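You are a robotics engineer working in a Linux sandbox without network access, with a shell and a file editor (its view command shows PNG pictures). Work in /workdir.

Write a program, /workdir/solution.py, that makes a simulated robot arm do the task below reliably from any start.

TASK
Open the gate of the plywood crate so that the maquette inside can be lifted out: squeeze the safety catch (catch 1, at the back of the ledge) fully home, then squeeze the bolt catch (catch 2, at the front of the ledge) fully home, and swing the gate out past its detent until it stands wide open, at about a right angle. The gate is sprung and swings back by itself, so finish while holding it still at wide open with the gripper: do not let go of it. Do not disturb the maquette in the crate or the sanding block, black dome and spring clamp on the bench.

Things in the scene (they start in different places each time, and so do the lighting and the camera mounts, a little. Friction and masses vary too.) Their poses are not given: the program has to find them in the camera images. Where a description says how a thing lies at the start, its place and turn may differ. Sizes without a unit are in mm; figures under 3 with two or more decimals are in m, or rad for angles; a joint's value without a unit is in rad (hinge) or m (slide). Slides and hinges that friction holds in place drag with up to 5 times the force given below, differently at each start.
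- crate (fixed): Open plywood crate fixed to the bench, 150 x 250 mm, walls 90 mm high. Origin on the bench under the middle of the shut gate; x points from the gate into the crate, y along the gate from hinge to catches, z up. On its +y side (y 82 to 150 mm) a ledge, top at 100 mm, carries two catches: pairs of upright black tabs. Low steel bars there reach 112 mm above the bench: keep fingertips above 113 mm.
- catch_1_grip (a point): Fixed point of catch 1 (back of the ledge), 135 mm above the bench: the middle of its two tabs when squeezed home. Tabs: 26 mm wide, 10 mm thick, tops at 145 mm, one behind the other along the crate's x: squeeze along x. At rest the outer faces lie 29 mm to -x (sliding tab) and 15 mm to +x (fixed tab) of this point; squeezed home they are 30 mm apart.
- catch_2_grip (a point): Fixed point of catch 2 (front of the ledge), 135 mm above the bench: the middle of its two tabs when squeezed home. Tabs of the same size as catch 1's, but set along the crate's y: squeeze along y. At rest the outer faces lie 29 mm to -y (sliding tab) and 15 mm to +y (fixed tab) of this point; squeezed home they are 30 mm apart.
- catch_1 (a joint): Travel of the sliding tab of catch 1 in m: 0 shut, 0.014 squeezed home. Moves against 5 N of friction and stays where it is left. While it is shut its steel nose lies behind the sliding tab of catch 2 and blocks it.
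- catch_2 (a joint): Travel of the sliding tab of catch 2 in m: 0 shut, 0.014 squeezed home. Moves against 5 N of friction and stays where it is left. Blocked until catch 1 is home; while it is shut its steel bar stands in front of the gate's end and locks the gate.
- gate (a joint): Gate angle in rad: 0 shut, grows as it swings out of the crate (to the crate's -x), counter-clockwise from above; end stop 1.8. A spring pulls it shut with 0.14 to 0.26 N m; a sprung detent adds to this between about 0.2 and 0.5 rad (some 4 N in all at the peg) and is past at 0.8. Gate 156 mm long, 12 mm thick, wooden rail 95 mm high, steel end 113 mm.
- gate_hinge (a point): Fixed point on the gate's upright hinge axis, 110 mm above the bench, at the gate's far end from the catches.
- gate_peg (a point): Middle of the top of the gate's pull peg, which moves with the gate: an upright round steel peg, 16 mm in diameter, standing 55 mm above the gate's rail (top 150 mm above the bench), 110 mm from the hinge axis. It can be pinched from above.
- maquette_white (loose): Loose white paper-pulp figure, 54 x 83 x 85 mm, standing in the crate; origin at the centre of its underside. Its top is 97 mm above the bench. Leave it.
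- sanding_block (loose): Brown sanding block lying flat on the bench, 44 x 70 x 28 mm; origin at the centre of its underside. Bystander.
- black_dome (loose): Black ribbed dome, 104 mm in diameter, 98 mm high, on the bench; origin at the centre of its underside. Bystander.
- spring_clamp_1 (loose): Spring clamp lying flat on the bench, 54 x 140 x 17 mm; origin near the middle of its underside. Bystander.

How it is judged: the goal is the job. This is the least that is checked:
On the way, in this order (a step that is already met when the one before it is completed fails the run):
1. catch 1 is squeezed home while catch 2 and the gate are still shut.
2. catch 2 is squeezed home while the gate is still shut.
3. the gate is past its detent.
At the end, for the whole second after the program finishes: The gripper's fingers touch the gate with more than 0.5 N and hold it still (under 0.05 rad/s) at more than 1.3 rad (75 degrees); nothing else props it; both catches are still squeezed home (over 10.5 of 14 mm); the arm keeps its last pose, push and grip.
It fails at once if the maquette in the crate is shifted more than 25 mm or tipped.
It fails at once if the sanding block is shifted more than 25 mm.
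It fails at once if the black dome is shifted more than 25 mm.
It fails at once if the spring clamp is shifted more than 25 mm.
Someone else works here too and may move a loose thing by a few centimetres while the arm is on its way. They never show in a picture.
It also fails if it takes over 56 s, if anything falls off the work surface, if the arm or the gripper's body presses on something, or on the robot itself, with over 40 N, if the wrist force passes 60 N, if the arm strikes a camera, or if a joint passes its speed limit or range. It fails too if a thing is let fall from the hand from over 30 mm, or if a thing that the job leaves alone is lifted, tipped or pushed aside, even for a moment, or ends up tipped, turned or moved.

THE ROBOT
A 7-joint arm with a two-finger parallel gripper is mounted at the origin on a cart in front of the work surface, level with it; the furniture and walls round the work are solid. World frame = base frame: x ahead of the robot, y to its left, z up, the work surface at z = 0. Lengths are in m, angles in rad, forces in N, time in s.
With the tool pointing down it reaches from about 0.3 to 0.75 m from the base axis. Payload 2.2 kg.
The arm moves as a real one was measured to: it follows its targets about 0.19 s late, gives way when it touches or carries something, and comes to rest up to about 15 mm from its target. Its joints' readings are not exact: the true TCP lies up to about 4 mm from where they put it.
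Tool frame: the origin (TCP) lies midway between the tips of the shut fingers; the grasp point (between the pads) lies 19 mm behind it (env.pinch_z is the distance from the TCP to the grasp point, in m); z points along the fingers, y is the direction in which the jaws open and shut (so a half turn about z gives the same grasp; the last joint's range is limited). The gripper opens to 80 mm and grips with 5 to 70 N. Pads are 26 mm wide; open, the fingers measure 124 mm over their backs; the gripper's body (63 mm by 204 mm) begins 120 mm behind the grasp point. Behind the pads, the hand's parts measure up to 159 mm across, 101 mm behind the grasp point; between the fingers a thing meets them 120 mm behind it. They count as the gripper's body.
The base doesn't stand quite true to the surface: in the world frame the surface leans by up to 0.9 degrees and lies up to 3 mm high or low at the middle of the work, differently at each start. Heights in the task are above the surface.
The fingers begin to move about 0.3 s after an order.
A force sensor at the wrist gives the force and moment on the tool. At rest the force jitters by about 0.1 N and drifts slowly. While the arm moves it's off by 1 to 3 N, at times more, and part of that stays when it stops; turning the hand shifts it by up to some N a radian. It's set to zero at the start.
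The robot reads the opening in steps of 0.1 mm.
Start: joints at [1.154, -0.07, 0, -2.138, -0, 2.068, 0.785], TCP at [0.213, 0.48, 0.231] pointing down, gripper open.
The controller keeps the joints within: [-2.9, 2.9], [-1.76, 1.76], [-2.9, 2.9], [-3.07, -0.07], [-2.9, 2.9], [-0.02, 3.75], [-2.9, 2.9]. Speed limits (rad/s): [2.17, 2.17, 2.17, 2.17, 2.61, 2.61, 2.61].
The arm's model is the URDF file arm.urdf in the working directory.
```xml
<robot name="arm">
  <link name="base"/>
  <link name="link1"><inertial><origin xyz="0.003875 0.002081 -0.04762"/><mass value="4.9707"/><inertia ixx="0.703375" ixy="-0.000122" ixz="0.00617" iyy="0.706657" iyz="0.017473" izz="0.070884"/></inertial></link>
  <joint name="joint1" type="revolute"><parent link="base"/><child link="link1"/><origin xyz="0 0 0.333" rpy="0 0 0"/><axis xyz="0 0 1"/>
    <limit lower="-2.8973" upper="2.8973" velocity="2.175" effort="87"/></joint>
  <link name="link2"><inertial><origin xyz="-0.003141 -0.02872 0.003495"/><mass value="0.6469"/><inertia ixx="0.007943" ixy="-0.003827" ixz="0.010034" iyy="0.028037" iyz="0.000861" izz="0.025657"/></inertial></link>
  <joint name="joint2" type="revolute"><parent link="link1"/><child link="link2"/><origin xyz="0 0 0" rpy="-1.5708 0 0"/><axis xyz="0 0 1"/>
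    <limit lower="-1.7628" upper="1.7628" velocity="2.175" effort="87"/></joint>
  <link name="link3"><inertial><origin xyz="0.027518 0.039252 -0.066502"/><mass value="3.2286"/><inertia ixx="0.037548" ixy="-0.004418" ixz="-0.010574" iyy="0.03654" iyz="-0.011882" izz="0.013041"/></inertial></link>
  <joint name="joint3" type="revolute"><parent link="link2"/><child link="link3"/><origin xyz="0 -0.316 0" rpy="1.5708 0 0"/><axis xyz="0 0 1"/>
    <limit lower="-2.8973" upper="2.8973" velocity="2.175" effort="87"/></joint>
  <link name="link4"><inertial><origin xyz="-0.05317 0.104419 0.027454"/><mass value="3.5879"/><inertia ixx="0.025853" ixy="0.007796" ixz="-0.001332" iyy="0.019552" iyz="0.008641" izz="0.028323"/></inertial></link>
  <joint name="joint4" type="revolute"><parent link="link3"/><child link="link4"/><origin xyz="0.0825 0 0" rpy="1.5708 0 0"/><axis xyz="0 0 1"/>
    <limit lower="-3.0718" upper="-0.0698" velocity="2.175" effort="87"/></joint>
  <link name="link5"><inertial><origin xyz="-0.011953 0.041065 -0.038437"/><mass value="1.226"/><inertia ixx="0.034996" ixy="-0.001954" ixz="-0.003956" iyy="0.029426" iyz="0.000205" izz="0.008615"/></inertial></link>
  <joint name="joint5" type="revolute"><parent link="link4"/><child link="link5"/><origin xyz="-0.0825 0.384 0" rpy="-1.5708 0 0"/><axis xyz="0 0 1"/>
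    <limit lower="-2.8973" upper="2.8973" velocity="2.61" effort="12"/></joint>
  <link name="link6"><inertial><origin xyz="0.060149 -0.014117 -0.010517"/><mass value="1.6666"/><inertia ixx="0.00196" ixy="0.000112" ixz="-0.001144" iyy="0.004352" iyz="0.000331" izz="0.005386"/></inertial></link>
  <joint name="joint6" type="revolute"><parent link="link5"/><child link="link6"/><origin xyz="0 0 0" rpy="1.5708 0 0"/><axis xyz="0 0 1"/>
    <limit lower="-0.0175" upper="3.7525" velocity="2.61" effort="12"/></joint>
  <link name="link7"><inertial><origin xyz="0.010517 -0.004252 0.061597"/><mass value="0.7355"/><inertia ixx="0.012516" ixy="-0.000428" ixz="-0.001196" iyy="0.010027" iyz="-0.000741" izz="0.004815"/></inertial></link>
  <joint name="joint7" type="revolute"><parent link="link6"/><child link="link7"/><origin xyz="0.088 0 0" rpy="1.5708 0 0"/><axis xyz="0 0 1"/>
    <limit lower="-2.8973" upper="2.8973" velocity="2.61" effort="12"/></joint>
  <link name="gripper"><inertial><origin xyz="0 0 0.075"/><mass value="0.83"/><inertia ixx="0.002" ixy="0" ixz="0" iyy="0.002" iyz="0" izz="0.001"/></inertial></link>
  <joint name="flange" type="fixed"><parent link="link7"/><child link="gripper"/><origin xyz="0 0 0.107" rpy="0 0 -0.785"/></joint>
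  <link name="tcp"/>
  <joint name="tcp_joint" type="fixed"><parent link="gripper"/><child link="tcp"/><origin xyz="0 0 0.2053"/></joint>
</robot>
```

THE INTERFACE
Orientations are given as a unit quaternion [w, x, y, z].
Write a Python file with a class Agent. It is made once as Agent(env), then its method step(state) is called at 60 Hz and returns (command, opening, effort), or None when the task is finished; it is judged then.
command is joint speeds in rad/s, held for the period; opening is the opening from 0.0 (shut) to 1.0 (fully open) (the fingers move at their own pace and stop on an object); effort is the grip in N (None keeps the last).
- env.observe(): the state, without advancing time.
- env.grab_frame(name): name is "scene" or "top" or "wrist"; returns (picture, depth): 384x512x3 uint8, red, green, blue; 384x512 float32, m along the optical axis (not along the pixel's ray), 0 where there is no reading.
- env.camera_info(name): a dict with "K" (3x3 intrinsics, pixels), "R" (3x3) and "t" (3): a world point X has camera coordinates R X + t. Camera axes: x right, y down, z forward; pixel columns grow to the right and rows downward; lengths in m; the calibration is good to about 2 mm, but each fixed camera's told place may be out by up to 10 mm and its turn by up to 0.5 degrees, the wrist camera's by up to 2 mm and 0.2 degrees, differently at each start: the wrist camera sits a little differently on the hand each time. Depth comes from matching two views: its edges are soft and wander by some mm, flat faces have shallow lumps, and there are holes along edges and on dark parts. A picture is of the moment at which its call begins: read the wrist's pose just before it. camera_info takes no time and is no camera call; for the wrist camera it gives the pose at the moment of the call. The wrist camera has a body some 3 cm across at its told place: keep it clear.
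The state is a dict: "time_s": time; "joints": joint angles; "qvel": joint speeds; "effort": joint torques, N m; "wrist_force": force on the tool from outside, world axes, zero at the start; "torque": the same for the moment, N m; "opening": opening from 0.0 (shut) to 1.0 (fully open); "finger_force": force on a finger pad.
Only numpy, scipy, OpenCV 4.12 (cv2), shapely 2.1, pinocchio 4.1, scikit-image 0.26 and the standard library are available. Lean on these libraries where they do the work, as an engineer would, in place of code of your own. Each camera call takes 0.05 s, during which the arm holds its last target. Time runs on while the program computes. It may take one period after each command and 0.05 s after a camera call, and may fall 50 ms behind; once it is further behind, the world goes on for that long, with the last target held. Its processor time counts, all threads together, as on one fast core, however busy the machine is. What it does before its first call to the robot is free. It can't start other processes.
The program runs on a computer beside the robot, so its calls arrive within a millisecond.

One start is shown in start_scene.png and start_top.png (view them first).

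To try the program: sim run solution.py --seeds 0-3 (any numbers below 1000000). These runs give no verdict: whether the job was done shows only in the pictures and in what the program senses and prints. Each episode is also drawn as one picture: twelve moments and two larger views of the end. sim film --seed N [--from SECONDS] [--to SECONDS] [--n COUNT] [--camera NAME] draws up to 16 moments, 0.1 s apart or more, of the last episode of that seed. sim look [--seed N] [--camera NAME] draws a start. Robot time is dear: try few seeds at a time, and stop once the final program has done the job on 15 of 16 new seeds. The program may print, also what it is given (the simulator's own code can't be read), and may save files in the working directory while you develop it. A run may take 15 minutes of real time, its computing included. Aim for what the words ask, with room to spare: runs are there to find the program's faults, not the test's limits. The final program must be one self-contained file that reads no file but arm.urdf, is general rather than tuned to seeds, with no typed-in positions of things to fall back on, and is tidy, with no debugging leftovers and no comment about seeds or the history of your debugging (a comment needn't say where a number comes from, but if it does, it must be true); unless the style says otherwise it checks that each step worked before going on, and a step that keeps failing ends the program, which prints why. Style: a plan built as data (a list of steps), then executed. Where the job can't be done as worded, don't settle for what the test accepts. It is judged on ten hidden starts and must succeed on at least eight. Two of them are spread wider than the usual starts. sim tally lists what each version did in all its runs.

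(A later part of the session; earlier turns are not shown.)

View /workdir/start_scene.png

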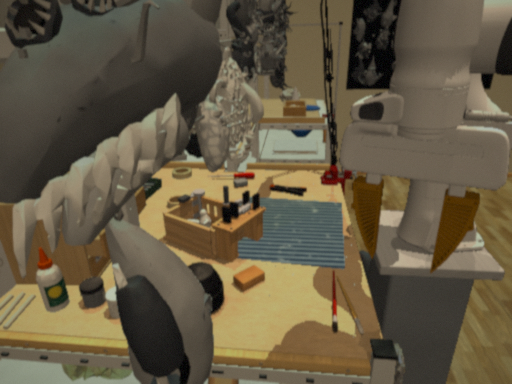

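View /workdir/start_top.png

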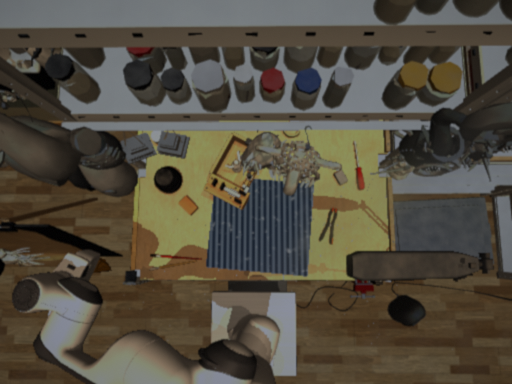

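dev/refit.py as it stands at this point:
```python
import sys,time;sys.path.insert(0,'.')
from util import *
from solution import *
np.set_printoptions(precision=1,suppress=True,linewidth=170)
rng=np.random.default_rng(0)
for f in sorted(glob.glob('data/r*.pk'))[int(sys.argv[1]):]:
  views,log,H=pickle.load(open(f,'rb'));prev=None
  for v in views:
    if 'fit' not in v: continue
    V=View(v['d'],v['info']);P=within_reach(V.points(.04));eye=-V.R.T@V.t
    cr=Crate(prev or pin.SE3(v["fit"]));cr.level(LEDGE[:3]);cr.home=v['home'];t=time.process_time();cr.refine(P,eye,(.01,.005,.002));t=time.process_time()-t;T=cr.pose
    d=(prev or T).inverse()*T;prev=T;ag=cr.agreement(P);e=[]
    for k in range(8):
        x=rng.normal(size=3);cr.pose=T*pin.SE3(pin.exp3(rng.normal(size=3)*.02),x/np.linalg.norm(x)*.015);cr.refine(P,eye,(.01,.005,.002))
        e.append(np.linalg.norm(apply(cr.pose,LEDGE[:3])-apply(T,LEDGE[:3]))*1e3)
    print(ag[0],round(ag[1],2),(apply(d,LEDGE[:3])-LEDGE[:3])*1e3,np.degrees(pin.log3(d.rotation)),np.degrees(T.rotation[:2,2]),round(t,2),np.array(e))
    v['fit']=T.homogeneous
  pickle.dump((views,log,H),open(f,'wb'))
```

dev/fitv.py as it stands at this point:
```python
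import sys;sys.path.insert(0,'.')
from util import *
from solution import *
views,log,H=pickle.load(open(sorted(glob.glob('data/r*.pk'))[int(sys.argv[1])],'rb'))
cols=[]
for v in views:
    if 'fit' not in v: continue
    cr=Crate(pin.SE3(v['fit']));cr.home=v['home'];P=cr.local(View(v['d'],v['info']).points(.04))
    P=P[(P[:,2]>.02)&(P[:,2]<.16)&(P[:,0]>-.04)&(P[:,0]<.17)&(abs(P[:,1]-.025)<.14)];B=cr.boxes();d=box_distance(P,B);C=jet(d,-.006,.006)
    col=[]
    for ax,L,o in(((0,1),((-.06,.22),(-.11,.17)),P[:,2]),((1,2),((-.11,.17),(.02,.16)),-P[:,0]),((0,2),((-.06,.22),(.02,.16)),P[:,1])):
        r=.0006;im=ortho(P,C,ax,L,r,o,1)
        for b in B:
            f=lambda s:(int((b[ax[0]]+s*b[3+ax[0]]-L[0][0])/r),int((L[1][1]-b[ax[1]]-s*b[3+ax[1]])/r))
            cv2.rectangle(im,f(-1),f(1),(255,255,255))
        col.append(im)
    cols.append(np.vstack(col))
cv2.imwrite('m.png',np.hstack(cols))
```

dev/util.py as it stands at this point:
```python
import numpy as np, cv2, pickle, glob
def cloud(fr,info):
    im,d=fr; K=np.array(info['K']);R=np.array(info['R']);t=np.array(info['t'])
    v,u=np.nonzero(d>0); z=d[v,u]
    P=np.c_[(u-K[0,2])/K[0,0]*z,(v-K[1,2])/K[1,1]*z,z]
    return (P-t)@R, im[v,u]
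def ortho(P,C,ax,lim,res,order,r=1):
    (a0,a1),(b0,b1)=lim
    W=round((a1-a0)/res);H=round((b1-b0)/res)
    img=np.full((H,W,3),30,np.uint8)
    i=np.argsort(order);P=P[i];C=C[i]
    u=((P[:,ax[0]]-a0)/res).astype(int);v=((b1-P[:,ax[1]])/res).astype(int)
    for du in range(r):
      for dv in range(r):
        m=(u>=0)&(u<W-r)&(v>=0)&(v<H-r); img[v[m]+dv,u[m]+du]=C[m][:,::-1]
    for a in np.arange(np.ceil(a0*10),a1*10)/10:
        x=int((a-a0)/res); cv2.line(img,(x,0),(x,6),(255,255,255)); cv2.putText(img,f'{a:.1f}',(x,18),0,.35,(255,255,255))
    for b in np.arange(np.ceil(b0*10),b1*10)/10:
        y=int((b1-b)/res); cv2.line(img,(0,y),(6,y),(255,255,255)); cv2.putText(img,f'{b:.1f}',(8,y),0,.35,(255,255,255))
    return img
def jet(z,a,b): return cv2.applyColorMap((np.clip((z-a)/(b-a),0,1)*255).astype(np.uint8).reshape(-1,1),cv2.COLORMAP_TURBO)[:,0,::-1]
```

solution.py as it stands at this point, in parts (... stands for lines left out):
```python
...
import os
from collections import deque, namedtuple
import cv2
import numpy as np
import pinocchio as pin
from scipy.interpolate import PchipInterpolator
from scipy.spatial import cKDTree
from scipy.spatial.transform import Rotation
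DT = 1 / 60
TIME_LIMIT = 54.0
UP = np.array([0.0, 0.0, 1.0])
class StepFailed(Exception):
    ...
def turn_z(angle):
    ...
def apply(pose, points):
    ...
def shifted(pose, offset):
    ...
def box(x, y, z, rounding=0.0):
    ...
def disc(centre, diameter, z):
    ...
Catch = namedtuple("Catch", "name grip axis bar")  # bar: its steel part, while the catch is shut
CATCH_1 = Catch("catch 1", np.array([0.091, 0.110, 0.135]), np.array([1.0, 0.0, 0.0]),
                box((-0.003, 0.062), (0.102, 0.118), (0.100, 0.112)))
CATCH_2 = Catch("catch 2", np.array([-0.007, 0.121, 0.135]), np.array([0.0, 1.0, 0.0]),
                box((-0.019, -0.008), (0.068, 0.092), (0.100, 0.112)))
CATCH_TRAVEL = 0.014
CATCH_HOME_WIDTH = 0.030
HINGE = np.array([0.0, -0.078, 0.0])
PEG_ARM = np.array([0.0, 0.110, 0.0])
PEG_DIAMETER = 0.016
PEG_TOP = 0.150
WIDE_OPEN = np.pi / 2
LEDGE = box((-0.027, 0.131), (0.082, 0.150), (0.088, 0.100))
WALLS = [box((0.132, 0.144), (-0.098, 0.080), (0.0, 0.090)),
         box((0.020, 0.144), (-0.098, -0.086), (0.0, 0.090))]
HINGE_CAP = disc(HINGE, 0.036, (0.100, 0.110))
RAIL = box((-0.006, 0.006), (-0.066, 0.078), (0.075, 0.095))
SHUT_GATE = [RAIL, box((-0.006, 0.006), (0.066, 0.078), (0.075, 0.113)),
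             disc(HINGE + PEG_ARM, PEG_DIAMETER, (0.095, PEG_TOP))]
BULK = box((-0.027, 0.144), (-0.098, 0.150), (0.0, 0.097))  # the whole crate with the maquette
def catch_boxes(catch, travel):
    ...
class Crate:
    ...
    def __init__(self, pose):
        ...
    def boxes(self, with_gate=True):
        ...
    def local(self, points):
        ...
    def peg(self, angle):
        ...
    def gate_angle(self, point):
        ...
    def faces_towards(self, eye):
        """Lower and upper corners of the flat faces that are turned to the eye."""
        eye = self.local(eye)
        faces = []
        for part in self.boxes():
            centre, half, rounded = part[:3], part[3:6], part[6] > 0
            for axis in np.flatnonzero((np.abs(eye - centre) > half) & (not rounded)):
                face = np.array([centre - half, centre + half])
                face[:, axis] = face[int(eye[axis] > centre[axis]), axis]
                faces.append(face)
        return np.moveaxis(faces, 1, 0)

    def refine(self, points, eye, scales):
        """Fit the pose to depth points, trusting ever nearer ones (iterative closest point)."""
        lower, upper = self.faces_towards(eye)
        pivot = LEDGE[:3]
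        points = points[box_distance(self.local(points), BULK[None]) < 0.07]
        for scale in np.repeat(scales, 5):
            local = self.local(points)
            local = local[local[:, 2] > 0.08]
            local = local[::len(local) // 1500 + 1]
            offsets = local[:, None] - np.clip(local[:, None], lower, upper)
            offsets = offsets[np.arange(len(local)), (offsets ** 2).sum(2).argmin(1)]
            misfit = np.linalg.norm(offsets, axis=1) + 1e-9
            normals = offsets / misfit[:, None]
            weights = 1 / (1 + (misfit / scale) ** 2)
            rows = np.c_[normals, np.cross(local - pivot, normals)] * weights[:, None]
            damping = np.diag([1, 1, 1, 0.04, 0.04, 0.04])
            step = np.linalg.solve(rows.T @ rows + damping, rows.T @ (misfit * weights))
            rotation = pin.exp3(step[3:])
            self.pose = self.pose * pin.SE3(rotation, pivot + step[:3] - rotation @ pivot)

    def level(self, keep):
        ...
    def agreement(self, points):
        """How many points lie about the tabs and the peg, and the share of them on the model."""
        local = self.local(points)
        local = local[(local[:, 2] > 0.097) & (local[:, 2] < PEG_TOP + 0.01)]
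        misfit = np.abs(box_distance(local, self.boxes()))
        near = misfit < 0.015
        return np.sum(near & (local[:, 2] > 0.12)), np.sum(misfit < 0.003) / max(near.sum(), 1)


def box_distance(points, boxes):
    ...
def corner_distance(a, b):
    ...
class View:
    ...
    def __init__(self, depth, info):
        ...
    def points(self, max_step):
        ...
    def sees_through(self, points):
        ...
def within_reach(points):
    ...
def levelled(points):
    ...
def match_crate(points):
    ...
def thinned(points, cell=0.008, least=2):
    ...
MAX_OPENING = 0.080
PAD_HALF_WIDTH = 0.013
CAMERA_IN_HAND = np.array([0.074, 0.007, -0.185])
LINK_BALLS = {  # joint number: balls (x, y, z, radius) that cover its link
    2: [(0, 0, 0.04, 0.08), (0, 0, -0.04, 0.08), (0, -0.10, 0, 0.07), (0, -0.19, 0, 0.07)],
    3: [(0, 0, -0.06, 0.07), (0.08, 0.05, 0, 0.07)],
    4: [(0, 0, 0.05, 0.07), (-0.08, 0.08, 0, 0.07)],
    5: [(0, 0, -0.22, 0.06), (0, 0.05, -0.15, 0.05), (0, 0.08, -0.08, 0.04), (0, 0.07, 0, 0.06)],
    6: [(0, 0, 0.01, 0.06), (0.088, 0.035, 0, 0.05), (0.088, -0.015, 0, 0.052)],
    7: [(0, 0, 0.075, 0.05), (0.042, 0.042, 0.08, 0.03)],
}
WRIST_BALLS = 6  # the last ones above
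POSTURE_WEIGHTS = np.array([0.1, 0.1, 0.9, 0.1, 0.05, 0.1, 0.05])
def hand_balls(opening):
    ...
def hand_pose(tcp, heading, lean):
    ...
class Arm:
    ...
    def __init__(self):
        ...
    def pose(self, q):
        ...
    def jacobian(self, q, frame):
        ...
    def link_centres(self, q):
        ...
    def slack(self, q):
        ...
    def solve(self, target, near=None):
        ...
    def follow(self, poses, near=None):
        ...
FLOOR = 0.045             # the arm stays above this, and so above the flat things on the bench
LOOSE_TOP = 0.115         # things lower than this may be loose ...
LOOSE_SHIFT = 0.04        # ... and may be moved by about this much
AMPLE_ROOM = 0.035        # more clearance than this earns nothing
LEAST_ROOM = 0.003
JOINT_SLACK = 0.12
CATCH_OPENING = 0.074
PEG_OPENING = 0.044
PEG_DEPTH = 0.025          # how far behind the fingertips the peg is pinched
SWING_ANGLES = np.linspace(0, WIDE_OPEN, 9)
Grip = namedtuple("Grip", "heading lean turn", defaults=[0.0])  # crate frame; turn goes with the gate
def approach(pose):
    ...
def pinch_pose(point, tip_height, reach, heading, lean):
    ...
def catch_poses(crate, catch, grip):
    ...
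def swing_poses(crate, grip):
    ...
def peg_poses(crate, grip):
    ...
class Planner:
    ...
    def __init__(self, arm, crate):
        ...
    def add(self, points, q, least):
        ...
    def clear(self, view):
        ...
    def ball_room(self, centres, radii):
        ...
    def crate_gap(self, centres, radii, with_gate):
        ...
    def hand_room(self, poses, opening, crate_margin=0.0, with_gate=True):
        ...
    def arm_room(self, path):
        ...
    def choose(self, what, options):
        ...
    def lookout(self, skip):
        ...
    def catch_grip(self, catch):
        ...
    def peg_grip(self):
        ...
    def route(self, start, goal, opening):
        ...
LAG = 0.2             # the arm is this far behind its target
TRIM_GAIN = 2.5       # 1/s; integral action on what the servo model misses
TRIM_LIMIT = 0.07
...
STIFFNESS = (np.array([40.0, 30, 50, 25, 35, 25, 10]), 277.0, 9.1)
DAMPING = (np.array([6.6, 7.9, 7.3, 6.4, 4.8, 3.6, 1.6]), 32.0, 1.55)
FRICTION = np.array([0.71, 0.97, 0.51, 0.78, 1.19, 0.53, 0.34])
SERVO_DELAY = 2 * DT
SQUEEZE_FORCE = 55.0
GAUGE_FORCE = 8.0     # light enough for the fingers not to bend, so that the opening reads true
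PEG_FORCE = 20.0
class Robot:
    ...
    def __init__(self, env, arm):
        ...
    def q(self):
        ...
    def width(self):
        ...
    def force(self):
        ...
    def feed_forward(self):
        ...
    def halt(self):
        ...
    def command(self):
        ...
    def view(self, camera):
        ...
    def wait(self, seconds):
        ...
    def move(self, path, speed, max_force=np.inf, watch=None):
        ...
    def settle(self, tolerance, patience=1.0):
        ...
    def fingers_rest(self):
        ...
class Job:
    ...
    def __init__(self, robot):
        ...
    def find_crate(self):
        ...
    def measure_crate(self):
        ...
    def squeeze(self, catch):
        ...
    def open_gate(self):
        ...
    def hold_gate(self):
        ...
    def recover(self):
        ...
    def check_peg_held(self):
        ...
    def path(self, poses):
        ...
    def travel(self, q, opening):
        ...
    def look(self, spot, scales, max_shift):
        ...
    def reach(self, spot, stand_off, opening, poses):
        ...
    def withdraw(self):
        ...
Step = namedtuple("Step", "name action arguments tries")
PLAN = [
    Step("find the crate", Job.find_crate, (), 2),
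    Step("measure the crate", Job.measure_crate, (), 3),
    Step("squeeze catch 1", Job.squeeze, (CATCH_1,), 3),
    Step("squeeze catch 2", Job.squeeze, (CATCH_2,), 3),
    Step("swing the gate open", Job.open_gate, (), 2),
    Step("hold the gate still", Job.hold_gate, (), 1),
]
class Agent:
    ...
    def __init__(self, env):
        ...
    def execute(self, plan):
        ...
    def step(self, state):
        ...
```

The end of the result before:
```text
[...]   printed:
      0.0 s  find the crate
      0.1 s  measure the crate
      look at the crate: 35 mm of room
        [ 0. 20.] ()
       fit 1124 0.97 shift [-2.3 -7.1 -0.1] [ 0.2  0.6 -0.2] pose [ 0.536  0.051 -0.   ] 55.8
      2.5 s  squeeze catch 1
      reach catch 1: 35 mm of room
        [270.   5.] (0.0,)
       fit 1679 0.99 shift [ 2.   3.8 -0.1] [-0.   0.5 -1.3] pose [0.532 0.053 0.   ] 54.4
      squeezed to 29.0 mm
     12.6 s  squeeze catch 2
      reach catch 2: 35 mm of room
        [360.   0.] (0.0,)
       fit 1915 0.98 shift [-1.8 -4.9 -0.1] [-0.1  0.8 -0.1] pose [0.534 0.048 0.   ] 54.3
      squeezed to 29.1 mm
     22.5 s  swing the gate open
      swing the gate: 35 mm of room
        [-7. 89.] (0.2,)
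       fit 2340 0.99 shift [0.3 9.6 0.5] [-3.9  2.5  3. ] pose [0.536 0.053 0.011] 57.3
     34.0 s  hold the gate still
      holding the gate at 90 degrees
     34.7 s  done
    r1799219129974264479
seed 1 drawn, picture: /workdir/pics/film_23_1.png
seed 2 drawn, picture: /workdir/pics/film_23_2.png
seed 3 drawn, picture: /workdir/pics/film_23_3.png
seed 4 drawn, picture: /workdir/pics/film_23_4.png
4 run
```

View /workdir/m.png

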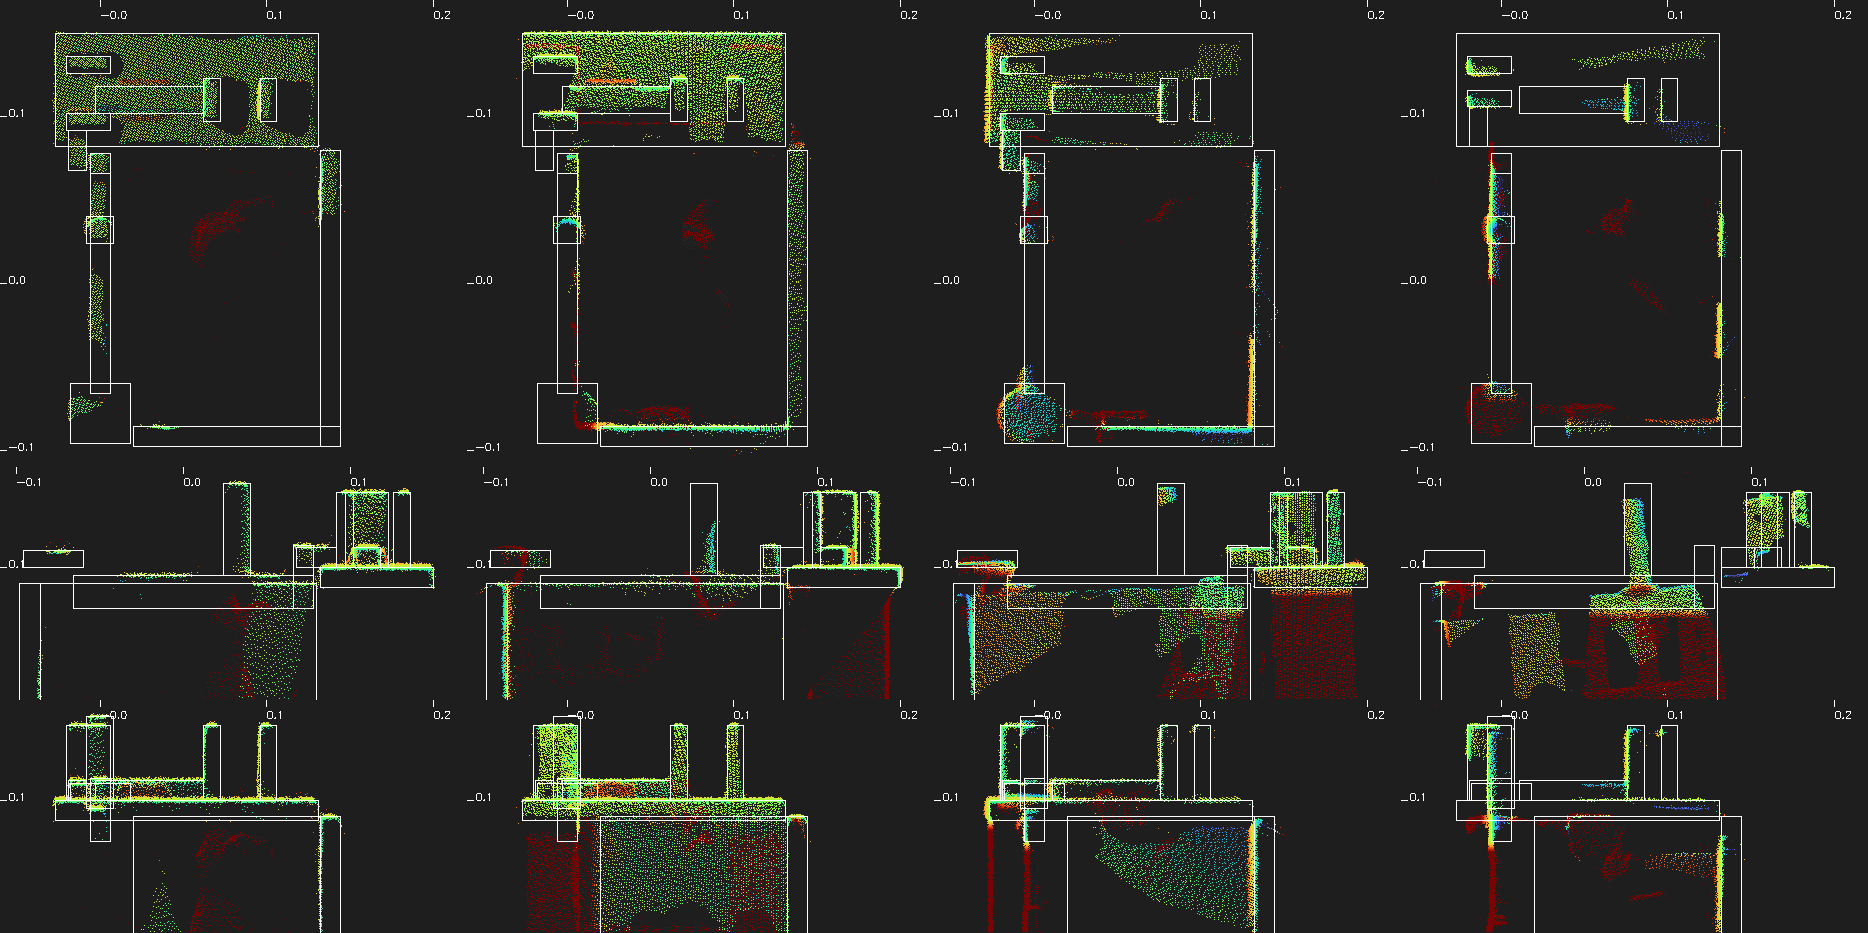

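```bash
cd /workdir; python - <<'E'
s=open('solution.py').read()
def rep(a,b):
    global s
    assert s.count(a)==1,a
    s=s.replace(a,b)
rep('''        """Lower and upper corners of the flat faces that are turned to the eye."""
        eye = self.local(eye)
        faces = []
        for part in self.boxes():
            centre, half, rounded = part[:3], part[3:6], part[6] > 0
            for axis in np.flatnonzero((np.abs(eye - centre) > half) & (not rounded)):
''','''        """Lower and upper corners of the faces turned to the eye; round parts count as square."""
        eye = self.local(eye)
        faces = [np.array([[-1.0, -1.0, 0.0], [1.0, 1.0, 0.0]])]  # the bench
        for part in self.boxes():
            centre, half = part[:3], part[3:6] - 0.15 * part[6] * np.array([1, 1, 0])
            for axis in np.flatnonzero(np.abs(eye - centre) > half):
''')
rep('''        points = points[box_distance(self.local(points), BULK[None]) < 0.07]
''','''        local = self.local(points)
        apart = box_distance(local, BULK[None])
        bench = points[(apart > 0.03) & (apart < 0.25) & (np.abs(local[:, 2]) < 0.025)]
        bench = bench[::len(bench) // 400 + 1]
        points = points[apart < 0.07]
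''')
rep('''            local = local[::len(local) // 1500 + 1]
''','''            local = np.vstack([local[::len(local) // 1500 + 1], self.local(bench)])
''')
open('solution.py','w').write(s)
E
OMP_NUM_THREADS=1 python dev/refit.py -5; python dev/fitv.py -5
```

View /workdir/m.png

```text
1082 0.99 [-0. -0. -0.] [-0.  0.  0.] [ 0.4 -0.5] 0.06 [0.9 0.  0.1 0.9 0.6 0.2 0.4 0.6]
2176 0.98 [ 7.9 -0.7  2.9] [-0.7 -0.7 -0.6] [-0.7 -0.4] 0.06 [0.  0.  0.  0.  0.  0.  0.  0.1]
1369 0.98 [-6.9  7.4 -7.8] [2.2 1.1 1.6] [ 1.6 -1.4] 0.06 [0.1 0.3 0.1 0.1 0.5 0.2 0.2 0.3]
2158 0.97 [1.3 1.  2.5] [-0.1 -0.6  0.2] [ 1.1 -1.7] 0.06 [0.2 0.2 0.2 0.3 0.1 0.1 0.  0.2]
1011 0.99 [ 0.  0. -0.] [-0.  0. -0.] [-0.5 -0.2] 0.06 [0.3 0.1 0.1 0.2 0.1 0.2 0.1 0.2]
1482 0.99 [3.8 2.7 0. ] [-0.5 -0.3 -0.4] [-1.1 -0.2] 0.06 [0.2 0.3 0.2 0.3 0.2 0.3 0.4 0.3]
1352 0.98 [-3.2  5.2 -4.9] [2.1 0.6 1.7] [ 1.  -0.6] 0.05 [0.2 0.1 0.3 0.2 0.1 0.3 0.2 0.1]
2091 0.97 [ 2.1 -0.2  2.8] [-0.1 -0.7  0.3] [ 0.6 -1.2] 0.04 [0.1 0.1 0.1 0.1 0.1 0.1 0.1 0.2]
1126 0.98 [-0. -0. -0.] [ 0. -0.  0.] [0.8 0.3] 0.06 [0.3 0.1 0.  0.2 0.2 0.1 0.1 0.1]
1676 1.0 [ 1.6  4.1 -0. ] [-0.6 -0.1 -0.2] [0.3 0.6] 0.06 [0.  0.1 0.1 0.1 0.1 0.1 0.  0. ]
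1914 0.98 [-1.6 -5.  -0.5] [0.1 0.4 0.1] [0.6 0.9] 0.06 [0.  0.1 0.1 0.1 0.1 0.  0.2 0.1]
2626 0.98 [ 2.5 12.3  1.1] [ 2.  -0.5  1.8] [ 2.  -0.6] 0.05 [0.1 0.1 0.1 0.  0.  0.1 0.1 0.1]
1271 0.98 [-0. -0.  0.] [-0. -0. -0.] [ 0.2 -0.1] 0.06 [0.1 0.  0.  0.1 0.  0.  0.1 0. ]
1641 0.98 [-4.4 -4.  -0.3] [ 0.1  0.9 -0.6] [0.7 0.7] 0.07 [0.  0.1 0.2 0.3 0.3 0.  0.  0.1]
1646 0.98 [-3.5  8.6 -5.5] [1.7 0.1 0.9] [2.3 0.1] 0.06 [0.9 0.3 0.7 0.9 0.1 0.6 0.1 1. ]
2295 0.98 [5.3 1.8 2.6] [ 0.3 -0.8  1.1] [ 2.2 -0.8] 0.05 [1.3 1.7 0.1 0.1 0.2 2.  1.7 0.8]
1029 0.99 [ 0. -0.  0.] [ 0. -0. -0.] [ 0.1 -0.5] 0.06 [0.1 0.2 0.1 0.  0.2 0.1 0.  0.4]
1431 0.99 [ 5.4  3.9 -0.7] [-0.3 -0.8 -0.2] [-0.6 -0.8] 0.06 [0.2 0.2 0.2 0.  0.3 0.2 0.2 0.2]
1344 0.98 [-1.6  3.5 -3.4] [2.1 1.  1.4] [ 1.6 -1.5] 0.05 [0.5 0.1 0.1 0.6 0.1 0.1 0.5 0.2]
2055 0.97 [ 1.3 -0.9  2.7] [-0.1 -0.8  0. ] [ 1. -2.] 0.05 [ 0.2 20.6  0.2  0.1  0.1  0.  20.6  0.2]
```

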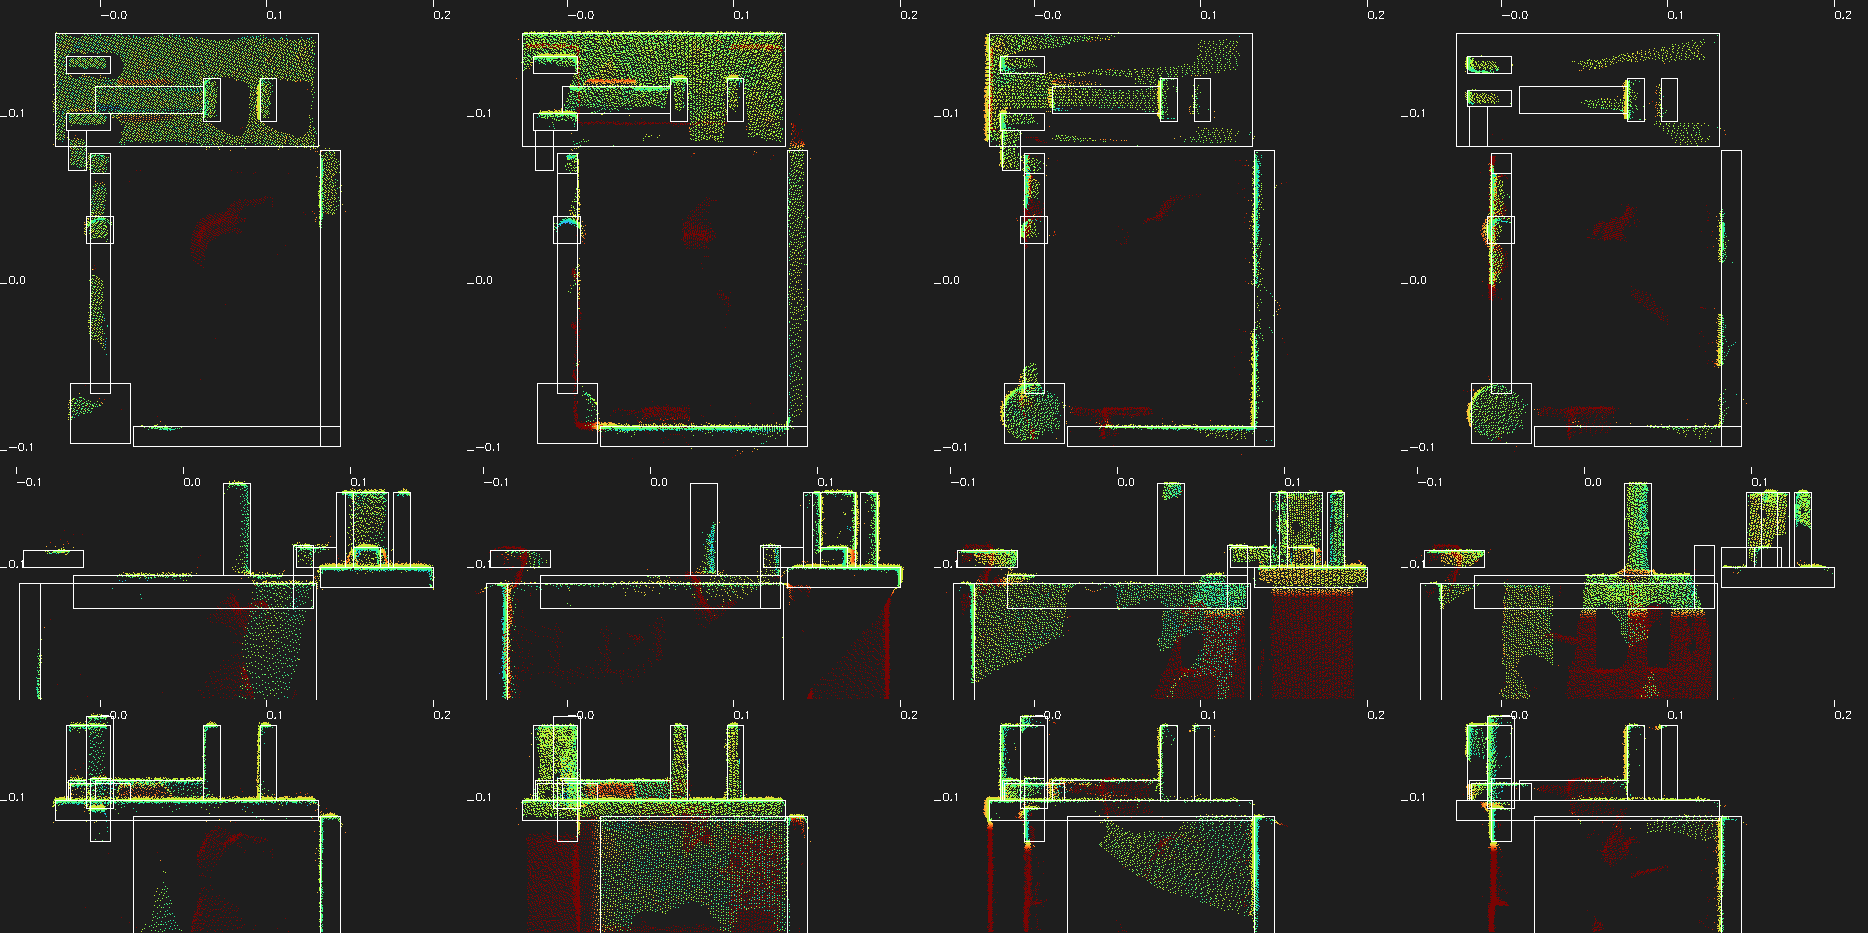

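```bash
cd /workdir; cat > dev/audit.py <<'E'
import sys,time;sys.path.insert(0,'.')
from util import *
from solution import *
np.set_printoptions(precision=1,suppress=True,linewidth=170)
arm=Arm()
if not os.path.exists('data/ref.npy'):
    fr,log=pickle.load(open(sorted(glob.glob('data/s*.pk'))[-1],'rb'))
    pl=Planner(arm,Crate(pin.SE3(np.eye(3),np.array([5.,5,0]))))
    W=[(f[0][1],f[1],f[2]['joints']) for f in fr[2:]]
    for f in sorted(glob.glob('data/r*.pk'))[1:]:
        W+=[(v['d'],v['info'],v['q']) for v in pickle.load(open(f,'rb'))[0] if 'fit' in v]
    for d,i,q in W:
        P=within_reach(View(d,i).points(.04));pl.add(P[P[:,2]>.165],q,3)
    P=pl.obstacles;P=P[(P[:,0]>.4)];np.save('data/ref.npy',thinned(P,.005,1))
P=np.load('data/ref.npy');tree=cKDTree(P)
cv2.imwrite('m2.png',np.hstack([ortho(P,jet(P[:,2],.1,.6),(0,1),((.3,.9),(-.7,.7)),.002,-P[:,2],2),ortho(P,jet(P[:,0],.3,.8),(1,2),((-.7,.7),(-.4,1.)),.002,-P[:,0],2)]))
ims=[]
for f in sorted(glob.glob('data/r*.pk'))[int(sys.argv[1]):]:
    views,log,H=pickle.load(open(f,'rb'));fits=[v for v in views if 'fit' in v];ims.append(views[-2]['im'][:,:,::-1])
    best=(9,);gap=(9,);out=[];was=False;k=0;n=1
    for i in range(0,len(log),3):
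        st=log[i][0];q=st['joints'];T=arm.pose(q);b=hand_balls(st['opening']*.08)
        c=np.vstack([apply(T,b[:,:3]),arm.link_centres(q)]);r=np.r_[b[:,3],arm.link_radii];d=tree.query(c)[0]-r
        if d.min()<best[0]:best=(d.min(),round(st['time_s'],1),int(d.argmin())-len(b)*(d.argmin()>=len(b))*2)
        while n<len(fits) and np.abs(fits[n]['q']-q).max()<.004: k=n;n+=1
        g=(abs(st['finger_force']-8)<.3 or (k>=3 and abs(st['finger_force']-20)<.3 and st['opening']<.25))
        if g and not was and len(out)<k:
            cr=Crate(pin.SE3(fits[k]['fit']));tgt=[0,CATCH_1.grip,CATCH_2.grip,HINGE+PEG_ARM+.135*UP][min(k,3)];cr.level(tgt)
            out.append(T.actInv(apply(cr.pose,tgt))*1e3)
        was=g
    F=np.array([l[0]['wrist_force'] for l in log])
    print(f[-9:-3],'room',round(best[0]*1e3),best[1:],'target in hand',*out,'endF',F[-1],'w',round(log[-1][0]['opening']*80,1),'qv',abs(log[-1][0]['qvel']).max().round(3))
ims+=[ims[0]*0]*(-len(ims)%4)
cv2.imwrite('m.png',np.vstack([np.hstack(ims[i:i+4]) for i in range(0,len(ims),4)]))
E
python dev/audit.py -5
```

View /workdir/m2.png

View /workdir/m.png

```text
277034 room -2 (35.9, np.int64(-32)) target in hand [  2.8   3.  -12.6] [-10.6   1.7 -14.4] [  0.3  -1.2 -26.6] endF [-2.1  1.8 -1.8] w 13.3 qv 0.002
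786158 room 22 (31.7, np.int64(33)) target in hand [ -3.3  -0.2 -12.1] [  0.4   0.6 -14.9] [ -3.9  -0.9 -24.4] endF [-8.9 -7.4 -3.8] w 13.2 qv 0.002
264479 room 13 (34.1, np.int64(37)) target in hand [ -2.3   0.  -13. ] [ -1.3   3.3 -15. ] [ -6.6  -2.8 -27.7] endF [-9.5 -6.7 -5.1] w 13.2 qv 0.001
943433 room 19 (33.5, np.int64(29)) target in hand [  0.9  -0.3 -14.4] [ -4.2  -1.3 -13. ] [ -5.8  -1.6 -24.4] endF [-8.  -7.2 -8.3] w 13.3 qv 0.003
993012 room 9 (27.6, np.int64(18)) target in hand [ -2.8  -0.1 -12.6] [  2.5   1.7 -15. ] [ -3.9  -0.  -25.1] endF [-6.2 -0.4 -4.9] w 13.3 qv 0.002
```

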